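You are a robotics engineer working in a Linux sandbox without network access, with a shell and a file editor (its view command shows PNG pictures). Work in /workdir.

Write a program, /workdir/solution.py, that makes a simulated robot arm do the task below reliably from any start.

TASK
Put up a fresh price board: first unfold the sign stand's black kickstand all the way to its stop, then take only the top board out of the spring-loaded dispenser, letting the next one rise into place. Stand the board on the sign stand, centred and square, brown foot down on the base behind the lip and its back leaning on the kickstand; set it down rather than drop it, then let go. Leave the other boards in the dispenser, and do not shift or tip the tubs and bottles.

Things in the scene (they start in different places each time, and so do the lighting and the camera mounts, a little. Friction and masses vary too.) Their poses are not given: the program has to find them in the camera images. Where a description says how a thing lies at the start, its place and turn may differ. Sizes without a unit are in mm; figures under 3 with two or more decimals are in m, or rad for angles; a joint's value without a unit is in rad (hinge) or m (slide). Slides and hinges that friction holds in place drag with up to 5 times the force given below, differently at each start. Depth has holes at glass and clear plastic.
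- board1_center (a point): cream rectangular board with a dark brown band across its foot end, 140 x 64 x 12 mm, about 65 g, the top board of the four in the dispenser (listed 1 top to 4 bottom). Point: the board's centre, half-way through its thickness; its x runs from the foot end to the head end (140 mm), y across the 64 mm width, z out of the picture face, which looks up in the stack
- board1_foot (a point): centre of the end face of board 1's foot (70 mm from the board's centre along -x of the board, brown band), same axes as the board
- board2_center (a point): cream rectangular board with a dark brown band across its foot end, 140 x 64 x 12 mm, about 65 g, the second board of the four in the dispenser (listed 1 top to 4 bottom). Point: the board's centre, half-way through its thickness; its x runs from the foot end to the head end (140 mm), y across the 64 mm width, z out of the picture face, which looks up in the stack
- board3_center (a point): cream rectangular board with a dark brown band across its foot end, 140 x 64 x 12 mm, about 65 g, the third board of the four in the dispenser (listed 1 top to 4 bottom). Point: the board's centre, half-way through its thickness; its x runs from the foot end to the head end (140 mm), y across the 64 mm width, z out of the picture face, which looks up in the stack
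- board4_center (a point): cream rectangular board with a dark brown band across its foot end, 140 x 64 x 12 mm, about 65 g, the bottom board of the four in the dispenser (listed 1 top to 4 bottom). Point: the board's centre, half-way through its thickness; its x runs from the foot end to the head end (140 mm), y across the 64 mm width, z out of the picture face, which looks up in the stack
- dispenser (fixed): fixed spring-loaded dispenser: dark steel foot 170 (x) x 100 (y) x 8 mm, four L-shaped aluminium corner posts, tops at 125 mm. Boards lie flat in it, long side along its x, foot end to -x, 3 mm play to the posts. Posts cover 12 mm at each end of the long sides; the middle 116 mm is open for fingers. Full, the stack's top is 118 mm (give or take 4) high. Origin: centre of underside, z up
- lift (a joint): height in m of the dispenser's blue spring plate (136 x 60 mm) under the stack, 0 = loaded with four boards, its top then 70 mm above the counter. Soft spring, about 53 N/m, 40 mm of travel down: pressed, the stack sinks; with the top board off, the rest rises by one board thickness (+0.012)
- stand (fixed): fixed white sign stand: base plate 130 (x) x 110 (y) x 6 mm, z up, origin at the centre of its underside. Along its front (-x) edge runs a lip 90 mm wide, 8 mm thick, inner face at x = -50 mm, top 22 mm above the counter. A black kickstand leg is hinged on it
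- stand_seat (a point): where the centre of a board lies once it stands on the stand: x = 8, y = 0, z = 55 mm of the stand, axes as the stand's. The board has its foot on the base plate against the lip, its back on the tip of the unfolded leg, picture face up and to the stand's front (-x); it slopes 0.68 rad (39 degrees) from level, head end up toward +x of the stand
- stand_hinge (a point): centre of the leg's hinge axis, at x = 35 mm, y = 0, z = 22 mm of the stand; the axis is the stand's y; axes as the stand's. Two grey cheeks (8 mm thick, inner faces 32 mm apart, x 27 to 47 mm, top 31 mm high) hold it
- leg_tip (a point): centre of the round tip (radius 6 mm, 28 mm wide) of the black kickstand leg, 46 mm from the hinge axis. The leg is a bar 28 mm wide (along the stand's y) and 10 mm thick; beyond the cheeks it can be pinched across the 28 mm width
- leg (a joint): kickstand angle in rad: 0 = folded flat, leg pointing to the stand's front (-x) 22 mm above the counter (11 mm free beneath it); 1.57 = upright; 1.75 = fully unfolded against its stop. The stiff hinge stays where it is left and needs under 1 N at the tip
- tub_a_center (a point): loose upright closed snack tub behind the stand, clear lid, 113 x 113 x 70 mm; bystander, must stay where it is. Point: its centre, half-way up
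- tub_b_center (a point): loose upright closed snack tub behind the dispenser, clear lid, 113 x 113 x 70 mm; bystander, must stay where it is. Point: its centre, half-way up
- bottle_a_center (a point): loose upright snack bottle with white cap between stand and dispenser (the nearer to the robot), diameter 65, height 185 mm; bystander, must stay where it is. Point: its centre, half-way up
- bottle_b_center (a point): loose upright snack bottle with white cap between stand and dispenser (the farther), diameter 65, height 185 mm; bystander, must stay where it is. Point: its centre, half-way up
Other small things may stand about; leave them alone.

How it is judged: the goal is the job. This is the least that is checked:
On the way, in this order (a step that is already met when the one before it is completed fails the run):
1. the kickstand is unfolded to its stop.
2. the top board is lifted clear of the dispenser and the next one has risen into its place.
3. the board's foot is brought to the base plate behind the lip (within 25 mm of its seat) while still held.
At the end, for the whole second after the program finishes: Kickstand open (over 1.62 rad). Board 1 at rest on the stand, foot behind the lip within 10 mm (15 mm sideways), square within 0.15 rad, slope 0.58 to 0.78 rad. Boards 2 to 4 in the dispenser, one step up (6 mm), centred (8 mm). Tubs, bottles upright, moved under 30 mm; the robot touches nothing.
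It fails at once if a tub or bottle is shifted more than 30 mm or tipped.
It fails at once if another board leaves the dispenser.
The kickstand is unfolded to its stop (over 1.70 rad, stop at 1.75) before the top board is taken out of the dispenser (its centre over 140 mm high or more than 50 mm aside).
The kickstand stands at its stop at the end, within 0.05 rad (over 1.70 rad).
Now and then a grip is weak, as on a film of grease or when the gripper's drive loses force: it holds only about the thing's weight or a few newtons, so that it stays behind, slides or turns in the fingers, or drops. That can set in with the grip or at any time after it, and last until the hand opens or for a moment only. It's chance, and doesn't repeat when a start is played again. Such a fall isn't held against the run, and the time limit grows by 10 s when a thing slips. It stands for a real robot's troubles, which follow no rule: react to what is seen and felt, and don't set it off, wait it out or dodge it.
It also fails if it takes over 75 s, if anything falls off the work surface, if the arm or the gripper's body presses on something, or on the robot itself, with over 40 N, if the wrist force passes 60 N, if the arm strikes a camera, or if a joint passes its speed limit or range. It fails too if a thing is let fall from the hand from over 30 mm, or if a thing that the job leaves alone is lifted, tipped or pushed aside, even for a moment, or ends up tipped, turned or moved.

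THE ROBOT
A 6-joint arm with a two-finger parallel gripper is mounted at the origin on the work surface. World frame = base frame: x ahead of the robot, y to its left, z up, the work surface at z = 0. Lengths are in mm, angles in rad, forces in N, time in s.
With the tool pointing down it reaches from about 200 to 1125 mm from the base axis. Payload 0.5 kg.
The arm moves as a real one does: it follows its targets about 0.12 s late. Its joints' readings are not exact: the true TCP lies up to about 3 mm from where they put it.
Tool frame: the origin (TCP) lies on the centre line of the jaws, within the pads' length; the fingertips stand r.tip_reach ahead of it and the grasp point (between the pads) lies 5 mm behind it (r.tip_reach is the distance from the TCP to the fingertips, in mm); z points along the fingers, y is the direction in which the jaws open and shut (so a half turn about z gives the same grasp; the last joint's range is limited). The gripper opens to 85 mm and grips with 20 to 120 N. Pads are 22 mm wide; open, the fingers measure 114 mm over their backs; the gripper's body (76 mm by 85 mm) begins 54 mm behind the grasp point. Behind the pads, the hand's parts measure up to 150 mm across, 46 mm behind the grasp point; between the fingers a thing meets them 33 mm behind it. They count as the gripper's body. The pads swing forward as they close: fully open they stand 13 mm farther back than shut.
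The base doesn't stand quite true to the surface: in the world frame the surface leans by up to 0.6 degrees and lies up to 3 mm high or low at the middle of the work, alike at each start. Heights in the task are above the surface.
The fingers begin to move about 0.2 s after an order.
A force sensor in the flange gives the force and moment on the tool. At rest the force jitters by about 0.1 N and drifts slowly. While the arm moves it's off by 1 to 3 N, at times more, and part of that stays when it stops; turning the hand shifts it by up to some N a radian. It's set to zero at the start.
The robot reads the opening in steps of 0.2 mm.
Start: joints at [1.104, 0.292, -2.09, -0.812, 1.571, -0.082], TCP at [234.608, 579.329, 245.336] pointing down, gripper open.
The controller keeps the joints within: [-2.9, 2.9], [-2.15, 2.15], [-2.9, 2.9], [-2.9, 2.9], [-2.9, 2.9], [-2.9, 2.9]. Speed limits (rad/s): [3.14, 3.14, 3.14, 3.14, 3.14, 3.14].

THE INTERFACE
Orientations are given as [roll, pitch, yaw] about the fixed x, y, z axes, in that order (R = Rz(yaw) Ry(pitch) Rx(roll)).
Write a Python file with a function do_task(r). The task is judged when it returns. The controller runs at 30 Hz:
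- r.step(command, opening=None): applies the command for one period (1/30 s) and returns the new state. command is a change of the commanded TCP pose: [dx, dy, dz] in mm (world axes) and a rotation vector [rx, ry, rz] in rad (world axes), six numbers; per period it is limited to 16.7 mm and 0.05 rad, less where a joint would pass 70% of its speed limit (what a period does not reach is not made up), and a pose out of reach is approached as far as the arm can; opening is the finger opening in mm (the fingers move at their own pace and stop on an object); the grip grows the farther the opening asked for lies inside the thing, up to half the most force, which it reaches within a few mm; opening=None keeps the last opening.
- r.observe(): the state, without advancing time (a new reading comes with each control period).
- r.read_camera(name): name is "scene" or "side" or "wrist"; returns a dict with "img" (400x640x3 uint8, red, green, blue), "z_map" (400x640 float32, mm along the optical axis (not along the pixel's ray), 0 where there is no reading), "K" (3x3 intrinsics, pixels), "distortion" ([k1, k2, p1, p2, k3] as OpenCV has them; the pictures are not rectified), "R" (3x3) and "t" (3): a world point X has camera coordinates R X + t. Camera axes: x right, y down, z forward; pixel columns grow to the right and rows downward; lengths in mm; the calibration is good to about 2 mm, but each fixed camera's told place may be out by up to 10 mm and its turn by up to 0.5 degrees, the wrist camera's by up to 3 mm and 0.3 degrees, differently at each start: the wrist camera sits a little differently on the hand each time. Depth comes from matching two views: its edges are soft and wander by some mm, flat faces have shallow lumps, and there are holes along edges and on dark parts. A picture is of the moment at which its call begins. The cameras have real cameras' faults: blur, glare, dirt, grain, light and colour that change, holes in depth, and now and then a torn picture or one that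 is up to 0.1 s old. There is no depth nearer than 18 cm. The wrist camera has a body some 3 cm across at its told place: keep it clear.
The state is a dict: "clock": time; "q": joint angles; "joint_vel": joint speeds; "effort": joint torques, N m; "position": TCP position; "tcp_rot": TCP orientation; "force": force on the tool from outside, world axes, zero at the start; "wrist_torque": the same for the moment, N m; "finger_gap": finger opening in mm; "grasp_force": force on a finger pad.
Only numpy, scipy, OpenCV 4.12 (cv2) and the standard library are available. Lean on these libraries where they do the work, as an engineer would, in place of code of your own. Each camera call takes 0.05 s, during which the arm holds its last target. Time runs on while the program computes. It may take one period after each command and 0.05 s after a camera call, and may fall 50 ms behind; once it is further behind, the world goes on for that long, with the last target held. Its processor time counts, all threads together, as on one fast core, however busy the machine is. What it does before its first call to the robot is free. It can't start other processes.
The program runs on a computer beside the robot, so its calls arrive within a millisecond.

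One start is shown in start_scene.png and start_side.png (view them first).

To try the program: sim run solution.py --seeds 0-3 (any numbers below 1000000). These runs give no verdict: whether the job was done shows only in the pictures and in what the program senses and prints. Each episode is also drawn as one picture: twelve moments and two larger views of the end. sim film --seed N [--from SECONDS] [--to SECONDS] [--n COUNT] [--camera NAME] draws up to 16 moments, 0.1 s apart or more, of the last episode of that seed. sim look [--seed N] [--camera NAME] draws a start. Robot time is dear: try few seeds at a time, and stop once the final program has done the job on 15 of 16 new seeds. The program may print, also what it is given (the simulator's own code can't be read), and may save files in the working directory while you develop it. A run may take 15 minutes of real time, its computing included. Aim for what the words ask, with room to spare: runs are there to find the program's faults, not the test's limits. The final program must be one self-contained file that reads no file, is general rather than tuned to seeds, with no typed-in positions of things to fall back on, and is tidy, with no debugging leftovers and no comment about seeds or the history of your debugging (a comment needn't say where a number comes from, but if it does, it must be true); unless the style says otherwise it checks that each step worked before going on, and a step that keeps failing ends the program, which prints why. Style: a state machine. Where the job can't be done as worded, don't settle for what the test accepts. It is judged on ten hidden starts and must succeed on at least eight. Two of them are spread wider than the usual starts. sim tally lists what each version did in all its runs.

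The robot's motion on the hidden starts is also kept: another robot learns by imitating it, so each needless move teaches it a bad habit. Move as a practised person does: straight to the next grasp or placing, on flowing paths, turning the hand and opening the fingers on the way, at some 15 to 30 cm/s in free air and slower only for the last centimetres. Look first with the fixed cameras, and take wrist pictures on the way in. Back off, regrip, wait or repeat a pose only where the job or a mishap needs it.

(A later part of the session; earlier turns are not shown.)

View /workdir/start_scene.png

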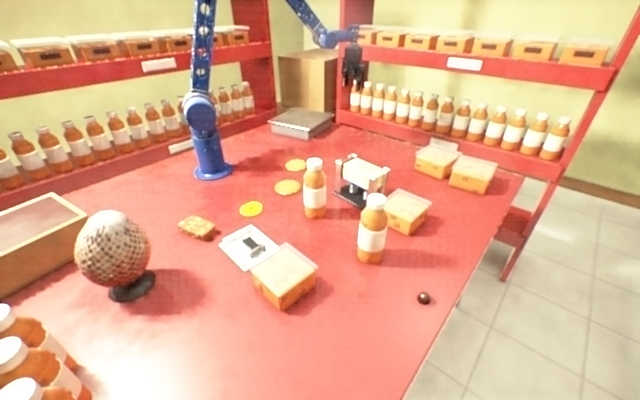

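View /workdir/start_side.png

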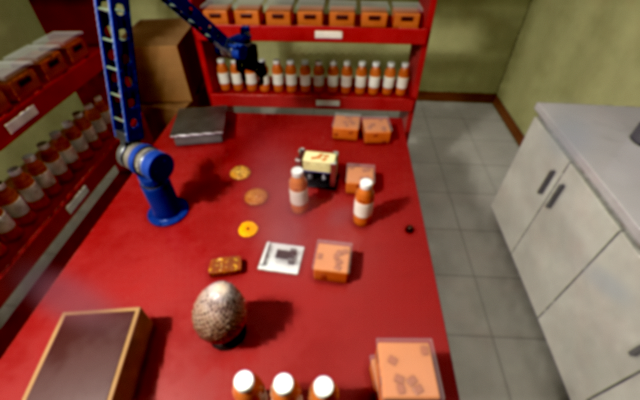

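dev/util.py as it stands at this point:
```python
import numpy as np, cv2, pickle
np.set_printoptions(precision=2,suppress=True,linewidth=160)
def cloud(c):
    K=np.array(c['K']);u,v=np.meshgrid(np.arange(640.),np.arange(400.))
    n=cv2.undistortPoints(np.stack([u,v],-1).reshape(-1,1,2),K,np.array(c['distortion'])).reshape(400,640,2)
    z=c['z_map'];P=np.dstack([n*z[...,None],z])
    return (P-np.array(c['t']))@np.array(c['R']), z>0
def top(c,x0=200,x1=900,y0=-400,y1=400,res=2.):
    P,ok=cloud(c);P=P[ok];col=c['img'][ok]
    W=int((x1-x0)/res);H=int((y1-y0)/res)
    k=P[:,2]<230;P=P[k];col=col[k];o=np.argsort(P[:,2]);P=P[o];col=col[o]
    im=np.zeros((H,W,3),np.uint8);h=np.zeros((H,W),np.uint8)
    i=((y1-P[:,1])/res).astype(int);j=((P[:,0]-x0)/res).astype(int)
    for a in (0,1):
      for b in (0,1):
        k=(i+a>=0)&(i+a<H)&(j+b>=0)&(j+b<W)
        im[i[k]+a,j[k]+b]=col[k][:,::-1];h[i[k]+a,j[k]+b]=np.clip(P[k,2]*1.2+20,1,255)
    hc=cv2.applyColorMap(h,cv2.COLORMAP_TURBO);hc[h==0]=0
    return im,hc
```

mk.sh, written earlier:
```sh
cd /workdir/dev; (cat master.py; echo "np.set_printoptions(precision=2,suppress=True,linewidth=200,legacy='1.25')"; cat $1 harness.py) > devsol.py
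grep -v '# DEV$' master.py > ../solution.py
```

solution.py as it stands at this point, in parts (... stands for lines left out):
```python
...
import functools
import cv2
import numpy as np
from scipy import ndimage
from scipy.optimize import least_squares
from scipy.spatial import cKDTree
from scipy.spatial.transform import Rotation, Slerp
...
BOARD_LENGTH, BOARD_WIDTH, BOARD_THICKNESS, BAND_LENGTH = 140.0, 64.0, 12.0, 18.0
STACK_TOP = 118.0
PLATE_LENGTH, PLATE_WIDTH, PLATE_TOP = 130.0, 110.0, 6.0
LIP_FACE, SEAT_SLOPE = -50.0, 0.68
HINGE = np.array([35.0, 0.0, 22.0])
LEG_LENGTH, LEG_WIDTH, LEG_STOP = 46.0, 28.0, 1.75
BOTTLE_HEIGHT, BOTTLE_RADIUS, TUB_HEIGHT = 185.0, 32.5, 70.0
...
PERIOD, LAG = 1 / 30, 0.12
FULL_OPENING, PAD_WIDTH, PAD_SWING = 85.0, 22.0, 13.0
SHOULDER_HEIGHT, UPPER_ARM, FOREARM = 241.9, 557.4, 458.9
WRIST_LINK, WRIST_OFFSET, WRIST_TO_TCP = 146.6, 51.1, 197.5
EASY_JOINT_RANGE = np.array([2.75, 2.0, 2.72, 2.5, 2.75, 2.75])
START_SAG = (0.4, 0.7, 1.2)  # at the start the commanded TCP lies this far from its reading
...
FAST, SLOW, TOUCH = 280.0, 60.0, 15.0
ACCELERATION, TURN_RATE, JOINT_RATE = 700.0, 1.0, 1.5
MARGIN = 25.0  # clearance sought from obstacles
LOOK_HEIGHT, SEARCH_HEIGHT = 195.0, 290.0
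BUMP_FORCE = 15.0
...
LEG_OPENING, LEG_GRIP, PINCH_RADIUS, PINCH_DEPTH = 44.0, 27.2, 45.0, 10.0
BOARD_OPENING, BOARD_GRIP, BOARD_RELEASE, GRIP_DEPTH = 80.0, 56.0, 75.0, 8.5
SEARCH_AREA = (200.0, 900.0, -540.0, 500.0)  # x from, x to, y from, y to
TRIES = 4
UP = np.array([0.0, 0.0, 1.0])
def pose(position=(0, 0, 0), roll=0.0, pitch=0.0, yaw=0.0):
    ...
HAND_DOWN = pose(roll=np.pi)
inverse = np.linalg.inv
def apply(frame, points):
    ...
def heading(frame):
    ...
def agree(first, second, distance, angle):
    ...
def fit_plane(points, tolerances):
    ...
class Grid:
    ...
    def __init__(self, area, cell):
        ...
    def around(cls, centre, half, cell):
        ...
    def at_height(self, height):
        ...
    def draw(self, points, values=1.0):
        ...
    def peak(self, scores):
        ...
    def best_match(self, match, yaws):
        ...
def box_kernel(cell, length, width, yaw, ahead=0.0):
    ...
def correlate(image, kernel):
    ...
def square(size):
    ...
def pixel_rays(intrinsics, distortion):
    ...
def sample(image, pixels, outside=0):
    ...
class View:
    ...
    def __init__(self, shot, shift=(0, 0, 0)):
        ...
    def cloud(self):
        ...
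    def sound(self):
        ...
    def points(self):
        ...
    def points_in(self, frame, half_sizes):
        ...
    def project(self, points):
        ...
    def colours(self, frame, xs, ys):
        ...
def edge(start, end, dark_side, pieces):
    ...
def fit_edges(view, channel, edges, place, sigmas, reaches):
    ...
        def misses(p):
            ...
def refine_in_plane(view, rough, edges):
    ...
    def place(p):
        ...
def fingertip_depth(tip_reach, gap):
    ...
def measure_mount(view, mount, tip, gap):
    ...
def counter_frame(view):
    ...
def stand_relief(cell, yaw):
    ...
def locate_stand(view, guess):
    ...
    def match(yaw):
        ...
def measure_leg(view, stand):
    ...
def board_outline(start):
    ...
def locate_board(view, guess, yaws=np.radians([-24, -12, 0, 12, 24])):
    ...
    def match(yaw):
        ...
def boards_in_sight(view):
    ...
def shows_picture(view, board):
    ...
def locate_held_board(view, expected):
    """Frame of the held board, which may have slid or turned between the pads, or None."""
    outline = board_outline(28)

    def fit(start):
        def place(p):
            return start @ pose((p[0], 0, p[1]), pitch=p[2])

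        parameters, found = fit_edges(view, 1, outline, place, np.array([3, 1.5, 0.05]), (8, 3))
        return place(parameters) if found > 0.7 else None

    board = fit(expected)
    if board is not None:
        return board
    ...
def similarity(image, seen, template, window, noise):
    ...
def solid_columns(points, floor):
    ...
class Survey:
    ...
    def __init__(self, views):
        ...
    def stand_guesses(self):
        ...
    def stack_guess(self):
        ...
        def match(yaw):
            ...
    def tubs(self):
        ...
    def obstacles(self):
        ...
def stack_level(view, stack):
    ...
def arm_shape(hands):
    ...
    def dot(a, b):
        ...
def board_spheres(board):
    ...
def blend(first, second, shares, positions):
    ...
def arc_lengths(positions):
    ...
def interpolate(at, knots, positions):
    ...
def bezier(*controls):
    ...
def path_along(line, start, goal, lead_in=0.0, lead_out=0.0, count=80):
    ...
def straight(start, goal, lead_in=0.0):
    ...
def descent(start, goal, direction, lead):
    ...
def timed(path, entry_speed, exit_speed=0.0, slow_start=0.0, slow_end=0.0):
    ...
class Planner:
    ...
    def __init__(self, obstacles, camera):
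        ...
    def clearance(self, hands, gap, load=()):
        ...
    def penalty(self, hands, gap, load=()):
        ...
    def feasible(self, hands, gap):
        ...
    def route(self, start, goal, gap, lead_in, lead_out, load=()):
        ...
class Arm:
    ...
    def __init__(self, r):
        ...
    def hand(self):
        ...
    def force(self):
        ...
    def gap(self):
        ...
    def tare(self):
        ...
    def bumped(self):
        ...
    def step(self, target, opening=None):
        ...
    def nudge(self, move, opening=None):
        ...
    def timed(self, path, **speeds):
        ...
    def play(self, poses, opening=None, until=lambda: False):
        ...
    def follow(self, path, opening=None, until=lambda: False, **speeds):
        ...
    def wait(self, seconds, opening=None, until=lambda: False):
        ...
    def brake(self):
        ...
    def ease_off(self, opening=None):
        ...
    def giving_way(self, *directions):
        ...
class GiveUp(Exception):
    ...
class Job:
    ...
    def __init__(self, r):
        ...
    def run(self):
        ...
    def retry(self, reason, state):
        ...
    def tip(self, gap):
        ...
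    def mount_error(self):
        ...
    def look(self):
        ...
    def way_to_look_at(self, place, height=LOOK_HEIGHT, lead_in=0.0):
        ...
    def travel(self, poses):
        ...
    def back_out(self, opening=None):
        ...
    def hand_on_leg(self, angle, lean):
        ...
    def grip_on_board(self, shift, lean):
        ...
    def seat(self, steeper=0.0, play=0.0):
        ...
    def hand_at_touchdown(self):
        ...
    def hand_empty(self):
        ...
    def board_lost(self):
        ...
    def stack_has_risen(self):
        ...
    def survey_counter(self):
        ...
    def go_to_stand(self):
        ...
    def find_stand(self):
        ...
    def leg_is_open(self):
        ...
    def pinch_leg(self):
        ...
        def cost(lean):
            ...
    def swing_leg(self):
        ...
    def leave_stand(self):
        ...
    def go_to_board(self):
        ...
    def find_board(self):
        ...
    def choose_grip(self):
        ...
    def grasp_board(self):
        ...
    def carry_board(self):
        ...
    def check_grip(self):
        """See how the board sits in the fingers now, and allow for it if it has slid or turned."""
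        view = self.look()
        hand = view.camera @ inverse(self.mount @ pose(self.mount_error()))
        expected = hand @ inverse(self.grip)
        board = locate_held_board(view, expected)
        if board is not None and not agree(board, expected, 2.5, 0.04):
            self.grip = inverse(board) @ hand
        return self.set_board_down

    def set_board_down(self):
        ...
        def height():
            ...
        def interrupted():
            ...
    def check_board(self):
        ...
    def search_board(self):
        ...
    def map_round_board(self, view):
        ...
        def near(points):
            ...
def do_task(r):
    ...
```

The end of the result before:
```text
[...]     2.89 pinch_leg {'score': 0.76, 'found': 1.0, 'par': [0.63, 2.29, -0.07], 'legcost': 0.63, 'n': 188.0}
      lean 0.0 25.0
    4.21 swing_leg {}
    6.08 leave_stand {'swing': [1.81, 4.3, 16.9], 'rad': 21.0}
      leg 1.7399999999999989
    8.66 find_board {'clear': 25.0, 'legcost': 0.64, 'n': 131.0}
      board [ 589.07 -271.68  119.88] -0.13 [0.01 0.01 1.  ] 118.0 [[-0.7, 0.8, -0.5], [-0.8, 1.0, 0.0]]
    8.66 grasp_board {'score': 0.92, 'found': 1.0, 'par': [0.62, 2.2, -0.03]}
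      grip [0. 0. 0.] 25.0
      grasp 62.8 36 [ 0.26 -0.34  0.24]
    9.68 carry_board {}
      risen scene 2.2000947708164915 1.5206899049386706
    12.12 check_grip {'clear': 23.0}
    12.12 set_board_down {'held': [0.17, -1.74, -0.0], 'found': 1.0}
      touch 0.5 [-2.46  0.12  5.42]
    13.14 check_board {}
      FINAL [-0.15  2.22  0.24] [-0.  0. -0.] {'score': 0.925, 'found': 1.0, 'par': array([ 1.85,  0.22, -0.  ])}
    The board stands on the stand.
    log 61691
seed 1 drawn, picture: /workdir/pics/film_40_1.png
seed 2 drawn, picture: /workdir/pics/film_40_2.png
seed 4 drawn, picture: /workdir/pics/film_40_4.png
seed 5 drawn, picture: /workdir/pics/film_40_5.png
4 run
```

```bash
cd /workdir/dev; python3 -c "
from util import *
ims=[]
for n in (57331,41637,33260,61691,46230):
    log,pics=pickle.load(open(f'run_{n}.pkl','rb'))
    for k,c,s in pics:
        if k=='wrist' and 60<s['finger_gap']<66: im=c['img'][60:,200:560];ims.append(np.vstack([im[...,::-1],im[...,[1,1,1]],im[...,[2,2,2]]]))
cv2.imwrite('b.png',np.hstack(ims))"
```

View /workdir/dev/b.png

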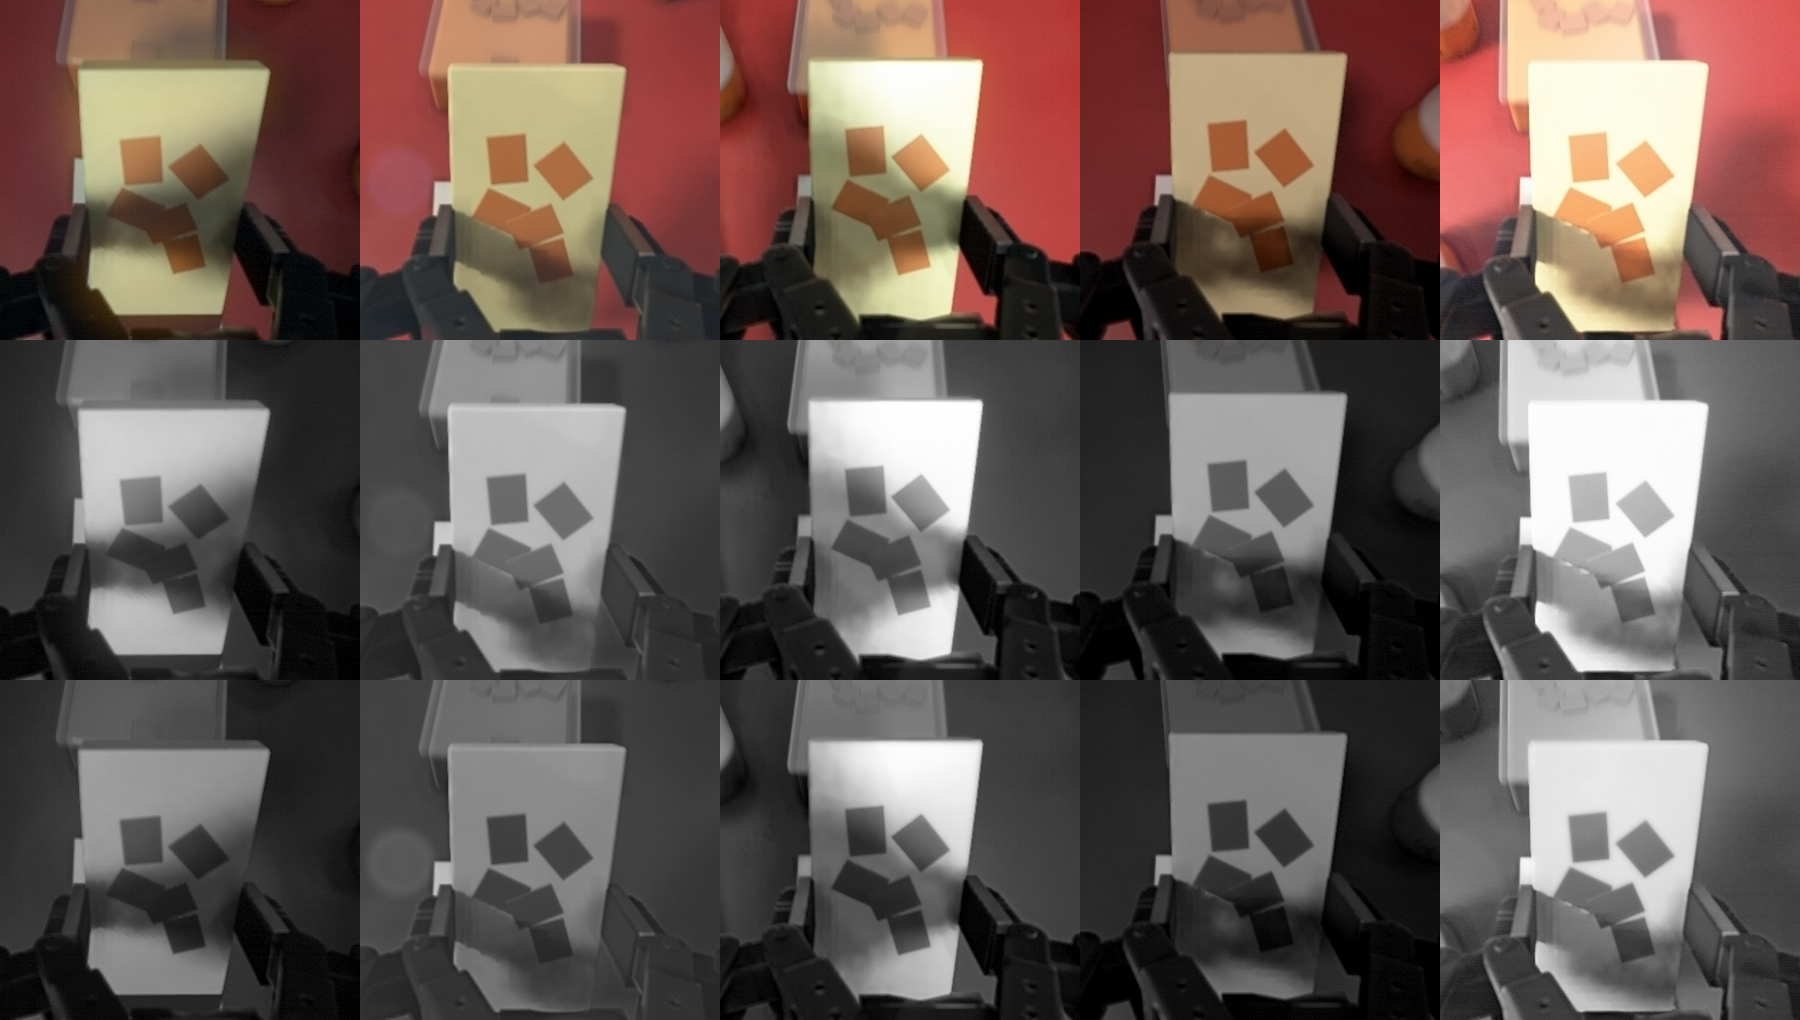

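```bash
cd /workdir/dev; python3 - <<'E'
s=open('master.py').read()
s=s.replace("return start @ pose((p[0], 0, p[1]), pitch=p[2])","return start @ pose(p[:3], pitch=p[3])").replace("np.array([3, 1.5, 0.05]), (8, 3))","np.array([3, 1, 1.5, 0.05]), (8, 3))")
s=s.replace("agree(board, expected, 2.5, 0.04)","agree(board, expected, 4, 0.05)")
open('master.py','w').write(s)
E
cat > inj.py <<'E'

_I={'n':0,'m':0}
def HOOK(p,c,opening):
    key=int(abs([c for k,c,_ in p.pics if k=='scene'][0]['t'][0])*1000)%100000
    what,at={57331:('b',14),41637:('b',45),33260:('l',25),61691:('b',66),57670:('b',32),59748:('b',50),43420:('b',75),46230:('b',58)}[key]
    grip,loose=(BOARD_GRIP,68) if what=='b' else (LEG_GRIP,34)
    if p.op==grip and _I['m']==0: _I['n']+=1
    if _I['n']>=at:
        _I['m']+=1
        if _I['m']==1: print('  INJECT',p.r.observe()['position'])
        if _I['m']<(5 if what=='b' else 12): return c,loose
        if _I['m']==(5 if what=='b' else 12): return c,p.op
    return c,opening
E
sh mk.sh inj.py; cd ..; sim run dev/devsol.py --seeds 1,2,4,5 | sed 's/peaks.*limit)://'
```

```text
seed 1: ran (19.47 s, 0.33 s of it while the program computed)
   {'wrist_N': 18.74, 'joint_speed': 0.47}
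  printed:
    0.00 survey_counter {}
    0.00 go_to_stand {'sg': [2.75, 1.56, 1.48, 1.45]}
    2.52 find_stand {'clear': 25.0}
      stand [474.14 163.53  -0.02] -0.05 0.42
    2.52 pinch_leg {'score': 0.79, 'found': 1.0, 'par': [0.09, 1.54, -0.0], 'legcost': 0.54, 'n': 215.0}
      lean 0.0 25.0
    3.83 swing_leg {}
    5.70 leave_stand {'swing': [1.81, 5.8, 14.1], 'rad': 15.0}
      leg 1.749999999999999
    8.45 find_board {'clear': 25.0, 'legcost': 0.52, 'n': 153.0}
      board [ 597.8  -311.14  118.9 ] 0.28 [0.01 0.01 1.  ] 117.8 [[2.0, -2.5, 0.0], [2.0, -2.8, 0.6]]
    8.45 grasp_board {'score': 0.93, 'found': 1.0, 'par': [-0.29, 1.71, 0.01]}
      grip [45.    0.    0.15] 25.0
      grasp 62.8 34 [ 0.25 -0.56  0.38]
    9.50 carry_board {}
      INJECT [ 599.18 -311.05  120.08]
    Trying again: the board slipped out of the fingers.
    10.20 search_board {'clear': 25.0}
      cand [ 609.63 -306.13  118.5 ] [0.02 0.02 1.  ] 412 {'clear': 25.0, 'score': 0.9310217, 'found': 1.0, 'par': array([-0.1 ,  2.23,  0.01])}
      cand [ 539.43 -320.74  123.55] [ 0.16 -0.02  0.99] 24 {'clear': 25.0, 'score': 0.9405731, 'found': 1.0, 'par': array([-1.62,  1.34,  0.02])}
      cand [ 318.08 -227.26   29.55] [-0.34  0.15  0.93] 11 {'clear': 25.0, 'score': 0.24024636, 'found': 1.0, 'par': array([-1.62,  1.34,  0.02])}
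      cand [ 660.5  -272.08  121.57] [-0.53 -0.26  0.81] 9 {'clear': 25.0, 'score': 0.8909683, 'found': 1.0, 'par': array([-2.58,  1.9 , -0.03])}
      cand [ 620.5  -282.13  120.9 ] [ 0.07 -0.06  1.  ] 4 {'clear': 25.0, 'score': 0.9291157, 'found': 1.0, 'par': array([1.2 , 1.64, 0.02])}
      cand [ 656.32 -269.7   112.96] [0.   0.11 0.99] 1 {'clear': 25.0, 'score': 0.9339407, 'found': 1.0, 'par': array([0.93, 0.89, 0.02])}
    11.50 go_to_board {'clear': 25.0, 'score': 0.93, 'found': 1.0, 'par': [0.93, 0.89, 0.02]}
    12.44 find_board {'clear': 25.0}
      board [ 594.97 -309.53  119.12] 0.27 [0.01 0.01 1.  ] 117.8 [[2.0, -2.5, 0.0], [2.0, -2.8, 0.6], [2.1, -3.2, -0.9]]
    12.44 grasp_board {'score': 0.93, 'found': 1.0, 'par': [-1.87, -1.55, -0.0]}
      grip [45.    0.    0.15] 25.0
      grasp 62.6 33 [ 0.34 -0.4   0.45]
    13.49 carry_board {}
      risen scene -5.285738932096407 -5.409932935489806
    16.21 check_grip {'clear': 25.0}
    16.21 set_board_down {'held': [1.37, 0.36, -1.71, -0.02], 'found': 1.0}
      touch 0.6 [-1.2  -0.57  6.59]
    17.23 check_board {}
      FINAL [1.53 0.79 0.1 ] [ 0.  0. -0.] {'score': 0.934375, 'found': 0.9615384615384616, 'par': array([-0.47, -1.21, -0.  ])}
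    The board stands on the stand.
    log 57331
seed 2: ran (15.89 s, 0.34 s of it while the program computed)
   {'wrist_N': 24.43, 'joint_speed': 0.47}
  printed:
    0.00 survey_counter {}
    0.00 go_to_stand {'sg': [3.72, 1.67, 1.57, 1.52]}
    3.99 find_stand {'clear': 25.0}
      stand [ 532.11 -288.02    0.75] -0.27 0.31
    3.99 pinch_leg {'score': 0.8, 'found': 1.0, 'par': [-0.41, 1.92, -0.01], 'legcost': 0.58, 'n': 219.0}
      lean 0.0 25.0
    5.31 swing_leg {}
    6.97 leave_stand {'swing': [1.75, 4.4, 17.2], 'rad': 25.0}
      leg 1.759999999999999
    10.06 find_board {'clear': 25.0, 'legcost': 0.5, 'n': 135.0}
      board [417.25 261.43 116.85] -0.25 [0.01 0.01 1.  ] 117.9 [[-0.5, -3.5, -0.8], [-0.5, -3.5, -0.7], [-0.5, -3.6, -0.8]]
    10.06 grasp_board {'score': 0.92, 'found': 0.81, 'par': [2.08, 2.29, 0.01]}
      grip [0. 0. 0.] 25.0
      grasp 62.8 36 [0.12 0.79 0.68]
    11.12 carry_board {}
      risen scene -1.125246652415143 -0.8026032253646065
      INJECT [445.7  136.19 229.73]
    Trying again: the board slipped out of the fingers.
    12.91 search_board {'clear': 25.0}
      cand [313.52  29.99  18.1 ] [ 0.04 -0.16  0.99] 445 {'clear': 25.0, 'score': 0.93144536, 'found': 1.0, 'par': array([ 1.83, -1.46, -0.01])}
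      cand [436.04 257.48 114.76] [0. 0. 1.] 275 {'clear': 25.0, 'score': 0.7296762, 'found': 0.9615384615384616, 'par': array([-2.85, -1.01,  0.01])}
      cand [424.93 233.74   5.71] [ 0.01 -0.01  1.  ] 207 {'clear': 25.0, 'score': 0.6051641, 'found': 0.3076923076923077, 'par': array([0.44, 1.85, 0.05])}
      cand [504.38  28.67 183.87] [-0.04  0.01  1.  ] 59 {'clear': 25.0, 'score': 0.14343067, 'found': 0.3076923076923077, 'par': array([0.44, 1.85, 0.05])}
      cand [ 481.86 -272.88   18.98] [ 0.89 -0.21  0.39] 54 {'clear': 25.0, 'score': 0.21484421, 'found': 0.3076923076923077, 'par': array([0.44, 1.85, 0.05])}
      cand [340.94  87.87  13.69] [0.03 0.08 1.  ] 46 {'clear': 25.0, 'score': 0.48815393, 'found': 0.2692307692307692, 'par': array([ 2.84,  1.3 , -0.03])}
    Stopped: the board fell face down, and the hand cannot turn it over.
    log 41637
seed 4: ran (20.92 s, 0.17 s of it while the program computed)
   {'wrist_N': 24.12, 'joint_speed': 0.48}
  printed:
    0.00 survey_counter {}
    0.00 go_to_stand {'sg': [3.74, 2.08, 1.57, 1.4]}
    3.52 find_stand {'clear': 25.0}
      stand [ 555.39 -133.24    0.75] -0.19 0.38
    3.52 pinch_leg {'score': 0.77, 'found': 1.0, 'par': [-2.28, -1.76, 0.01], 'legcost': 0.53, 'n': 224.0}
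      lean 0.0 25.0
    4.84 swing_leg {}
      INJECT [ 551.51 -131.66   48.44]
    7.01 leave_stand {'swing': [2.06, 0.3, 0.3], 'rad': 8.0}
      leg 0.7299999999999996
    Trying again: the kickstand is not seen at its stop.
    7.83 go_to_stand {'clear': 25.0, 'legcost': 0.57, 'n': 304.0}
    8.79 find_stand {'clear': 25.0}
      stand [ 555.39 -133.24    0.75] -0.19 0.72
    8.79 pinch_leg {'legcost': 0.54, 'n': 222.0}
      lean 0.0 25.0
    10.07 swing_leg {}
    11.54 leave_stand {'swing': [1.78, 2.2, 11.2], 'rad': 26.0}
      leg 1.759999999999999
    13.76 find_board {'clear': 25.0, 'legcost': 0.44, 'n': 159.0}
      board [680.97 200.99 118.02] -0.25 [0.01 0.01 1.  ] 119.4 [[-0.0, -0.1, -1.7], [-0.1, -0.1, -1.8], [-0.1, -0.0, -1.8]]
    13.76 grasp_board {'score': 0.93, 'found': 1.0, 'par': [-1.06, 0.19, 0.01]}
      grip [44.75  0.    0.  ] 19.0
      grasp 62.8 35 [1.43 0.11 1.05]
    14.81 carry_board {}
      risen scene 4.574536045347514 3.361724370480232
    17.26 check_grip {'clear': 20.0}
    17.26 set_board_down {'held': [-1.04, 0.28, -1.19, 0.0], 'found': 1.0}
      touch 1.7 [0.1  1.09 4.43]
    18.24 check_board {}
      FINAL [ 1.44 -0.23 -0.1 ] [-0.  0. -0.] {'score': 0.9197321, 'found': 0.7307692307692307, 'par': array([ 3.44, -2.23, -0.  ])}
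    The board stands on the stand.
    log 33260
seed 5: ran (21.71 s, 0.26 s of it while the program computed)
   {'wrist_N': 20.05, 'joint_speed': 0.48}
  printed:
    0.00 survey_counter {}
    0.00 go_to_stand {'sg': [2.08, 1.81, 1.63, 1.43]}
    2.88 find_stand {'clear': 25.0}
      stand [648.93 168.22  -0.24] -0.28 0.4
    2.88 pinch_leg {'score': 0.76, 'found': 1.0, 'par': [-2.49, -2.51, -0.01], 'legcost': 0.61, 'n': 191.0}
      lean 0.0 25.0
    4.20 swing_leg {}
    6.07 leave_stand {'swing': [1.81, 4.1, 17.0], 'rad': 22.0}
      leg 1.749999999999999
    8.65 find_board {'clear': 25.0, 'legcost': 0.67, 'n': 140.0}
      board [ 588.93 -271.64  119.84] -0.13 [0.01 0.01 1.  ] 118.0 [[-0.7, 0.9, -0.4], [-0.8, 0.9, 0.0]]
    8.65 grasp_board {'score': 0.93, 'found': 1.0, 'par': [0.48, 2.23, -0.03]}
      grip [0. 0. 0.] 25.0
      grasp 62.8 36 [ 0.25 -0.34  0.24]
    9.67 carry_board {}
      risen scene 2.223595403715791 1.8169359127569678
      INJECT [639.58  65.33 206.5 ]
    Trying again: the board slipped out of the fingers.
    12.15 search_board {'clear': 23.0}
      cand [658.13 159.28  63.75] [-0.59  0.17  0.79] 336 {'clear': 25.0, 'score': 0.8991286, 'found': 1.0, 'par': array([-1.58, -1.98, -0.01])}
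      cand [510.63  21.96 187.03] [-0.01 -0.01  1.  ] 63 {'clear': 25.0, 'score': 0.12012318, 'found': 1.0, 'par': array([-1.58, -1.98, -0.01])}
      cand [694.65 -18.57 185.84] [0.01 0.02 1.  ] 49 {'clear': 25.0, 'score': 0.11474453, 'found': 1.0, 'par': array([-1.58, -1.98, -0.01])}
      cand [599.88 184.82  20.18] [ 0.9  -0.23  0.38] 46 {'clear': 25.0, 'score': 0.17610857, 'found': 1.0, 'par': array([-1.58, -1.98, -0.01])}
      cand [707.64 140.85  97.03] [-0.56  0.27  0.78] 17 {'clear': 25.0, 'score': 0.88828874, 'found': 1.0, 'par': array([-1.48, -0.69, -0.01])}
      cand [694.13  36.71  91.94] [-0.67  0.09  0.74] 15 {'clear': 25.0, 'score': 0.88828874, 'found': 1.0, 'par': array([-1.48, -0.69, -0.01])}
    14.05 go_to_board {'clear': 25.0, 'score': 0.89, 'found': 1.0, 'par': [-1.48, -0.69, -0.01]}
    14.89 find_board {'clear': 25.0}
      board [652.01 160.01  58.93] -0.27 [-0.6   0.18  0.78] 59.3 [[-0.7, 0.9, -0.4], [-0.8, 0.9, 0.0], [-0.8, 0.9, -0.4], [-0.7, 0.9, -0.2]]
    14.89 grasp_board {'score': 0.92, 'found': 1.0, 'par': [-1.92, 2.39, 0.0]}
      grip [0. 0. 0.] 25.0
      grasp 62.8 39 [-0.31  0.35  0.86]
    16.54 carry_board {}
    18.48 check_grip {'clear': 14.0}
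    18.48 set_board_down {'held': [-0.65, 0.2, -0.39, -0.01], 'found': 1.0}
      touch 0.5 [-0.04 -1.2   3.62]
    19.49 check_board {}
      FINAL [0.02 1.96 0.26] [-0.  0. -0.] {'score': 0.91571426, 'found': 1.0, 'par': array([-1.98, -0.04, -0.  ])}
    The board stands on the stand.
    log 61691
seed 1 drawn, picture: /workdir/pics/film_44_1.png
seed 2 drawn, picture: /workdir/pics/film_44_2.png
seed 4 drawn, picture: /workdir/pics/film_44_4.png
seed 5 drawn, picture: /workdir/pics/film_44_5.png
4 run
```

View /workdir/pics/film_44_2.png

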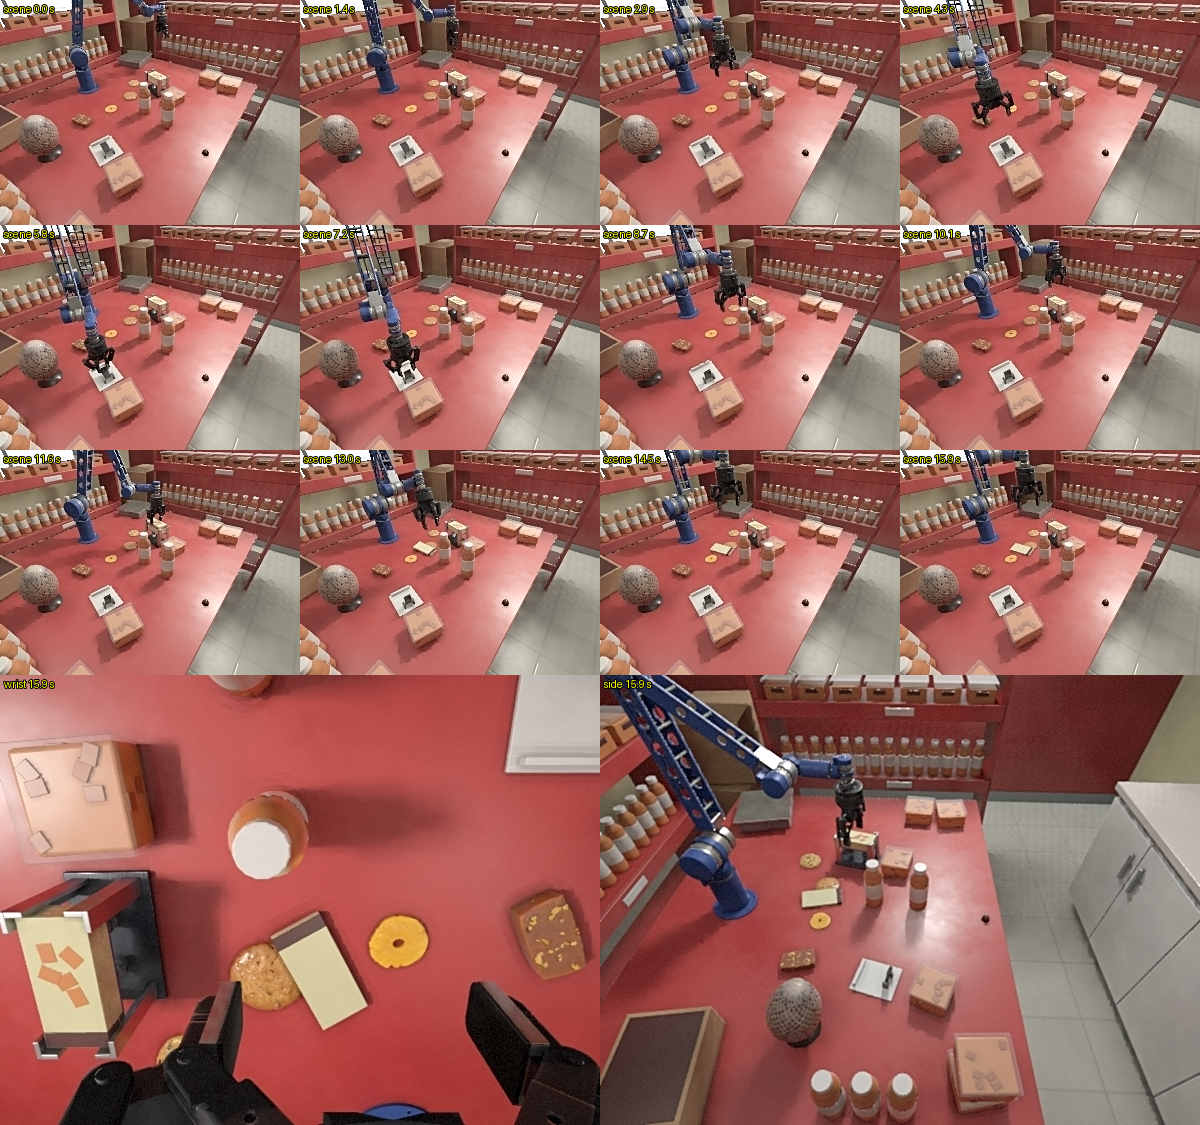

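```bash
cd /workdir; sh dev/mk.sh; sim run dev/devsol.py --seeds 6-17 > dev/out1.txt; sed 's/peaks.*limit)://' dev/out1.txt | grep -E "^seed.*ran|^seed.*fail|wrist_N|Trying|Stopped|FINAL|grip \[|lean|touch|moved|swing'|leg [0-9N]|Error|log|risen|  board|held" | cut -c1-150
```

```text
seed 6: ran (15.37 s, 0.19 s of it while the program computed)
   {'wrist_N': 22.31, 'joint_speed': 0.47}
      lean 0.0 25.0
    6.62 leave_stand {'swing': [1.78, 3.4, 20.1], 'rad': 20.0}
      leg 1.749999999999999
      board [617.03 200.41 116.79] -0.07 [0.01 0.01 1.  ] 116.7 [[-0.9, -2.2, 2.1], [-1.0, -2.2, 2.0]]
      grip [0. 0. 0.] 25.0
      risen scene 1.601014970628185 0.9280311623527666
    12.14 set_board_down {'held': [0.34, 0.34, -1.81, 0.0], 'found': 1.0}
      touch 0.7 [-3.3   0.8   5.78]
      FINAL [ 4.5  -1.86  0.2 ] [-0.  0.  0.] {'score': 0.92303574, 'found': 0.6153846153846154, 'par': array([2.5 , 0.14, 0.  ])}
    log 57670
seed 7: ran (14.29 s, 0.21 s of it while the program computed)
   {'wrist_N': 19.17, 'joint_speed': 0.47}
      lean 0.0 25.0
    5.78 leave_stand {'swing': [1.78, 4.0, 14.7], 'rad': 18.0}
      leg 1.749999999999999
      board [ 530.5  -112.28  117.97] -0.17 [0.01 0.01 1.  ] 116.6 [[0.8, -2.0, 0.9], [0.8, -1.8, 0.9]]
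      grip [0. 0. 0.] 25.0
      risen scene 1.7025478545793362 1.8288900736438194
    11.09 set_board_down {'held': [1.76, 0.3, -2.01, 0.0], 'found': 0.86}
      touch 1.5 [-1.27 -0.11  4.47]
      FINAL [ 2.   -2.    0.48] [-0. -0. -0.] {'score': 0.92330354, 'found': 0.4230769230769231, 'par': array([ 2.54,  0.18, -0.01])}
    log 59748
seed 8: ran (16.13 s, 0.18 s of it while the program computed)
   {'wrist_N': 20.13, 'joint_speed': 0.47}
      lean 0.0 25.0
    6.82 leave_stand {'swing': [1.77, 4.6, 11.3], 'rad': 22.0}
      leg 1.759999999999999
      board [520.39 213.4  117.73] 0.16 [0.01 0.01 1.  ] 118.1 [[1.0, -2.5, 0.3], [1.0, -2.5, 0.4]]
      grip [0. 0. 0.] 25.0
      risen scene -9.527210422360909 -9.137618890454561
    12.97 set_board_down {'held': [0.0, 0.08, -1.19, -0.0], 'found': 1.0}
      touch 1.3 [0.43 0.76 3.3 ]
      FINAL [ 0.34 -2.1   0.2 ] [-0.    0.   -0.01] {'score': 0.92705363, 'found': 0.9230769230769231, 'par': array([-1.66, -0.1 , -0.01])}
    log 17428
seed 9: ran (15.26 s, 0.17 s of it while the program computed)
   {'wrist_N': 20.95, 'joint_speed': 0.47}
      lean 0.0 25.0
    5.21 leave_stand {'swing': [1.77, 3.8, 16.6], 'rad': 22.0}
      leg 1.749999999999999
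      board [ 589.76 -252.45  118.48] 0.17 [0.01 0.01 1.  ] 117.1 [[-1.2, -1.6, 0.8], [-1.2, -1.7, 1.0]]
      grip [0. 0. 0.] 25.0
      risen scene -0.6717418997627504 -0.44579521901642494
    11.99 set_board_down {'held': [0.25, 0.43, -0.62, 0.01], 'found': 0.86}
      touch 0.9 [-0.21 -1.35  4.37]
      FINAL [0.28 0.69 0.38] [-0.  0. -0.] {'score': 0.92705363, 'found': 1.0, 'par': array([ 2.28, -1.31, -0.  ])}
    log 70214
seed 10: ran (15.79 s, 0.17 s of it while the program computed)
   {'wrist_N': 18.23, 'joint_speed': 0.46}
      lean 0.0 25.0
    7.11 leave_stand {'swing': [1.79, 4.5, 15.8], 'rad': 18.0}
      leg 1.759999999999999
      board [622.02 111.87 118.16] -0.22 [0.01 0.01 1.  ] 119.2 [[2.0, -3.0, -1.5], [2.0, -2.7, -1.8]]
      grip [0. 0. 0.] 25.0
      risen scene 3.1356262066326224 2.1254156258955277
    12.66 set_board_down {'held': [0.25, 0.53, -0.1, 0.0], 'found': 1.0}
      touch 1.4 [-0.1   0.28  3.57]
      FINAL [ 0.89 -2.17  0.33] [-0.  0.  0.] {'score': 0.92750007, 'found': 0.9615384615384616, 'par': array([-1.11, -0.17,  0.  ])}
    log 89871
seed 11: ran (18.23 s, 0.15 s of it while the program computed)
   {'wrist_N': 19.94, 'joint_speed': 0.47}
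      lean 0.0 25.0
    7.22 leave_stand {'swing': [1.76, 5.1, 17.1], 'rad': 21.0}
      leg 1.759999999999999
      board [432.34 347.8  117.17] -0.29 [0.01 0.01 1.  ] 117.2 [[-1.0, -1.9, -0.8], [-1.0, -3.5, -1.0]]
      grip [0. 0. 0.] 25.0
      risen scene -5.269796094986219 -5.4066377746927685
    15.00 set_board_down {'held': [0.3, 0.32, -0.98, -0.0], 'found': 1.0}
      touch 0.1 [ 0.89 -0.69  3.16]
      FINAL [ 0.46 -2.96 -0.82] [-0.    0.   -0.01] {'score': 0.934375, 'found': 0.9615384615384616, 'par': array([-1.54, -0.96, -0.01])}
    log 21102
seed 12: ran (15.33 s, 0.18 s of it while the program computed)
   {'wrist_N': 19.06, 'joint_speed': 0.45}
      lean 0.0 25.0
    5.55 leave_stand {'swing': [1.79, 5.7, 14.0], 'rad': 18.0}
      leg 1.749999999999999
      board [ 548.85 -155.3   117.18] -0.2 [0.01 0.01 1.  ] 117.5 [[0.2, -1.0, 2.1], [0.4, -1.0, 2.5]]
      grip [0. 0. 0.] 25.0
      risen scene -8.615376157195712 -9.484991407935098
    12.23 set_board_down {'held': [1.28, 0.12, -0.26, -0.01], 'found': 0.95}
      touch 2.1 [ 0.25 -1.21  3.27]
      FINAL [-0.29  0.97  0.89] [ 0.  0. -0.] {'score': 0.9208929, 'found': 0.5769230769230769, 'par': array([-2.29, -1.03, -0.  ])}
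    log 42119
seed 13: ran (14.83 s, 0.18 s of it while the program computed)
   {'wrist_N': 18.96, 'joint_speed': 0.45}
      lean 0.0 25.0
    5.95 leave_stand {'swing': [1.82, 5.0, 11.7], 'rad': 18.0}
      leg 1.729999999999999
      board [522.57 -92.36 119.19] -0.14 [0.01 0.01 1.  ] 118.1 [[-1.5, -1.9, 1.6], [-1.6, -1.9, 1.6]]
      grip [0. 0. 0.] 25.0
      risen scene -2.819985016171792 -2.2533332693061254
    11.77 set_board_down {'held': [1.21, 0.49, -1.01, 0.01], 'found': 0.9}
      touch 2.0 [-3.19 -0.28  4.72]
      FINAL [0.15 2.05 0.84] [-0.  0. -0.] {'score': 0.9266072, 'found': 0.8076923076923077, 'par': array([ 2.15,  0.05, -0.  ])}
    log 29101
seed 14: ran (15.69 s, 0.14 s of it while the program computed)
   {'wrist_N': 24.84, 'joint_speed': 0.46}
      lean 0.0 25.0
    5.58 leave_stand {'swing': [1.78, 6.6, 15.9], 'rad': 26.0}
      leg 1.7399999999999989
      board [ 562.75 -214.74  118.24] 0.22 [0.01 0.01 1.  ] 118.1 [[-0.2, -2.8, 1.4], [0.1, -2.5, 2.1]]
      grip [0. 0. 0.] 25.0
      risen scene -0.2898630231754993 -1.2690384327213025
    12.43 set_board_down {'held': [2.63, 0.9, -1.37, -0.04], 'found': 0.57}
      touch 0.6 [-0.59 -0.17  3.39]
      FINAL [ 2.    2.   -0.04] [-0.  0. -0.] {'score': 0.92741066, 'found': 0.46153846153846156, 'par': array([ 2.96, -1.15, -0.01])}
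    log 67192
seed 15: ran (17.67 s, 0.17 s of it while the program computed)
   {'wrist_N': 21.14, 'joint_speed': 0.46}
      lean 0.0 25.0
    7.04 leave_stand {'swing': [1.76, 4.3, 18.3], 'rad': 23.0}
      leg 1.769999999999999
      board [547.6  367.91 117.57] -0.27 [0.01 0.   1.  ] 117.7 [[2.8, -1.3, 2.4], [2.9, -1.3, 2.6]]
      grip [0. 0. 0.] 25.0
      risen scene -1.358145723992223 None
      risen side -5.628379214579937 None
    14.41 set_board_down {'held': [1.66, 0.12, -0.53, 0.02], 'found': 0.9}
      touch -0.0 [0.27 1.41 3.17]
      FINAL [ 4.24 -3.08 -0.28] [-0.    0.   -0.01] {'score': 0.9285674, 'found': 0.5384615384615384, 'par': array([ 2.29, -0.97,  0.04])}
    log 72281
seed 16: ran (15.18 s, 0.17 s of it while the program computed)
   {'wrist_N': 25.2, 'joint_speed': 0.46}
      lean 0.0 25.0
    6.03 leave_stand {'swing': [1.76, 5.4, 16.4], 'rad': 26.0}
      leg 1.759999999999999
      board [ 563.01 -206.5   119.25] -0.1 [0.01 0.01 1.  ] 117.9 [[0.9, -3.3, 2.2], [0.5, -3.5, 1.3]]
      grip [0. 0. 0.] 25.0
      risen scene -7.930849312136715 -7.680234757271009
    11.92 set_board_down {'held': [0.34, -0.25, -1.91, -0.0], 'found': 0.95}
      touch 1.0 [-1.93 -1.09  6.33]
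      FINAL [ 0.84 -0.71  0.27] [ 0.  0. -0.] {'score': 0.934375, 'found': 0.8076923076923077, 'par': array([-1.16,  1.29, -0.  ])}
    log 70157
seed 17: ran (17.91 s, 0.19 s of it while the program computed)
   {'wrist_N': 20.63, 'joint_speed': 0.46}
      lean 0.0 25.0
    7.42 leave_stand {'swing': [1.81, 4.6, 16.6], 'rad': 22.0}
      leg 1.779999999999999
      board [591.9  253.22 118.95] -0.08 [0.01 0.01 1.  ] 118.7 [[0.4, -0.3, 2.6], [0.5, -0.3, 2.5]]
      grip [0. 0. 0.] 25.0
      risen scene -0.5793585057869848 -1.1172576894609136
    14.71 set_board_down {'held': [-0.29, 0.5, -1.38, -0.0], 'found': 0.95}
      touch 0.5 [-0.13  0.9   3.22]
      FINAL [ 4.41 -2.13 -0.37] [ 0.  0. -0.] {'score': 0.92625004, 'found': 0.8076923076923077, 'par': array([ 2.41, -0.13, -0.  ])}
    log 39437
```

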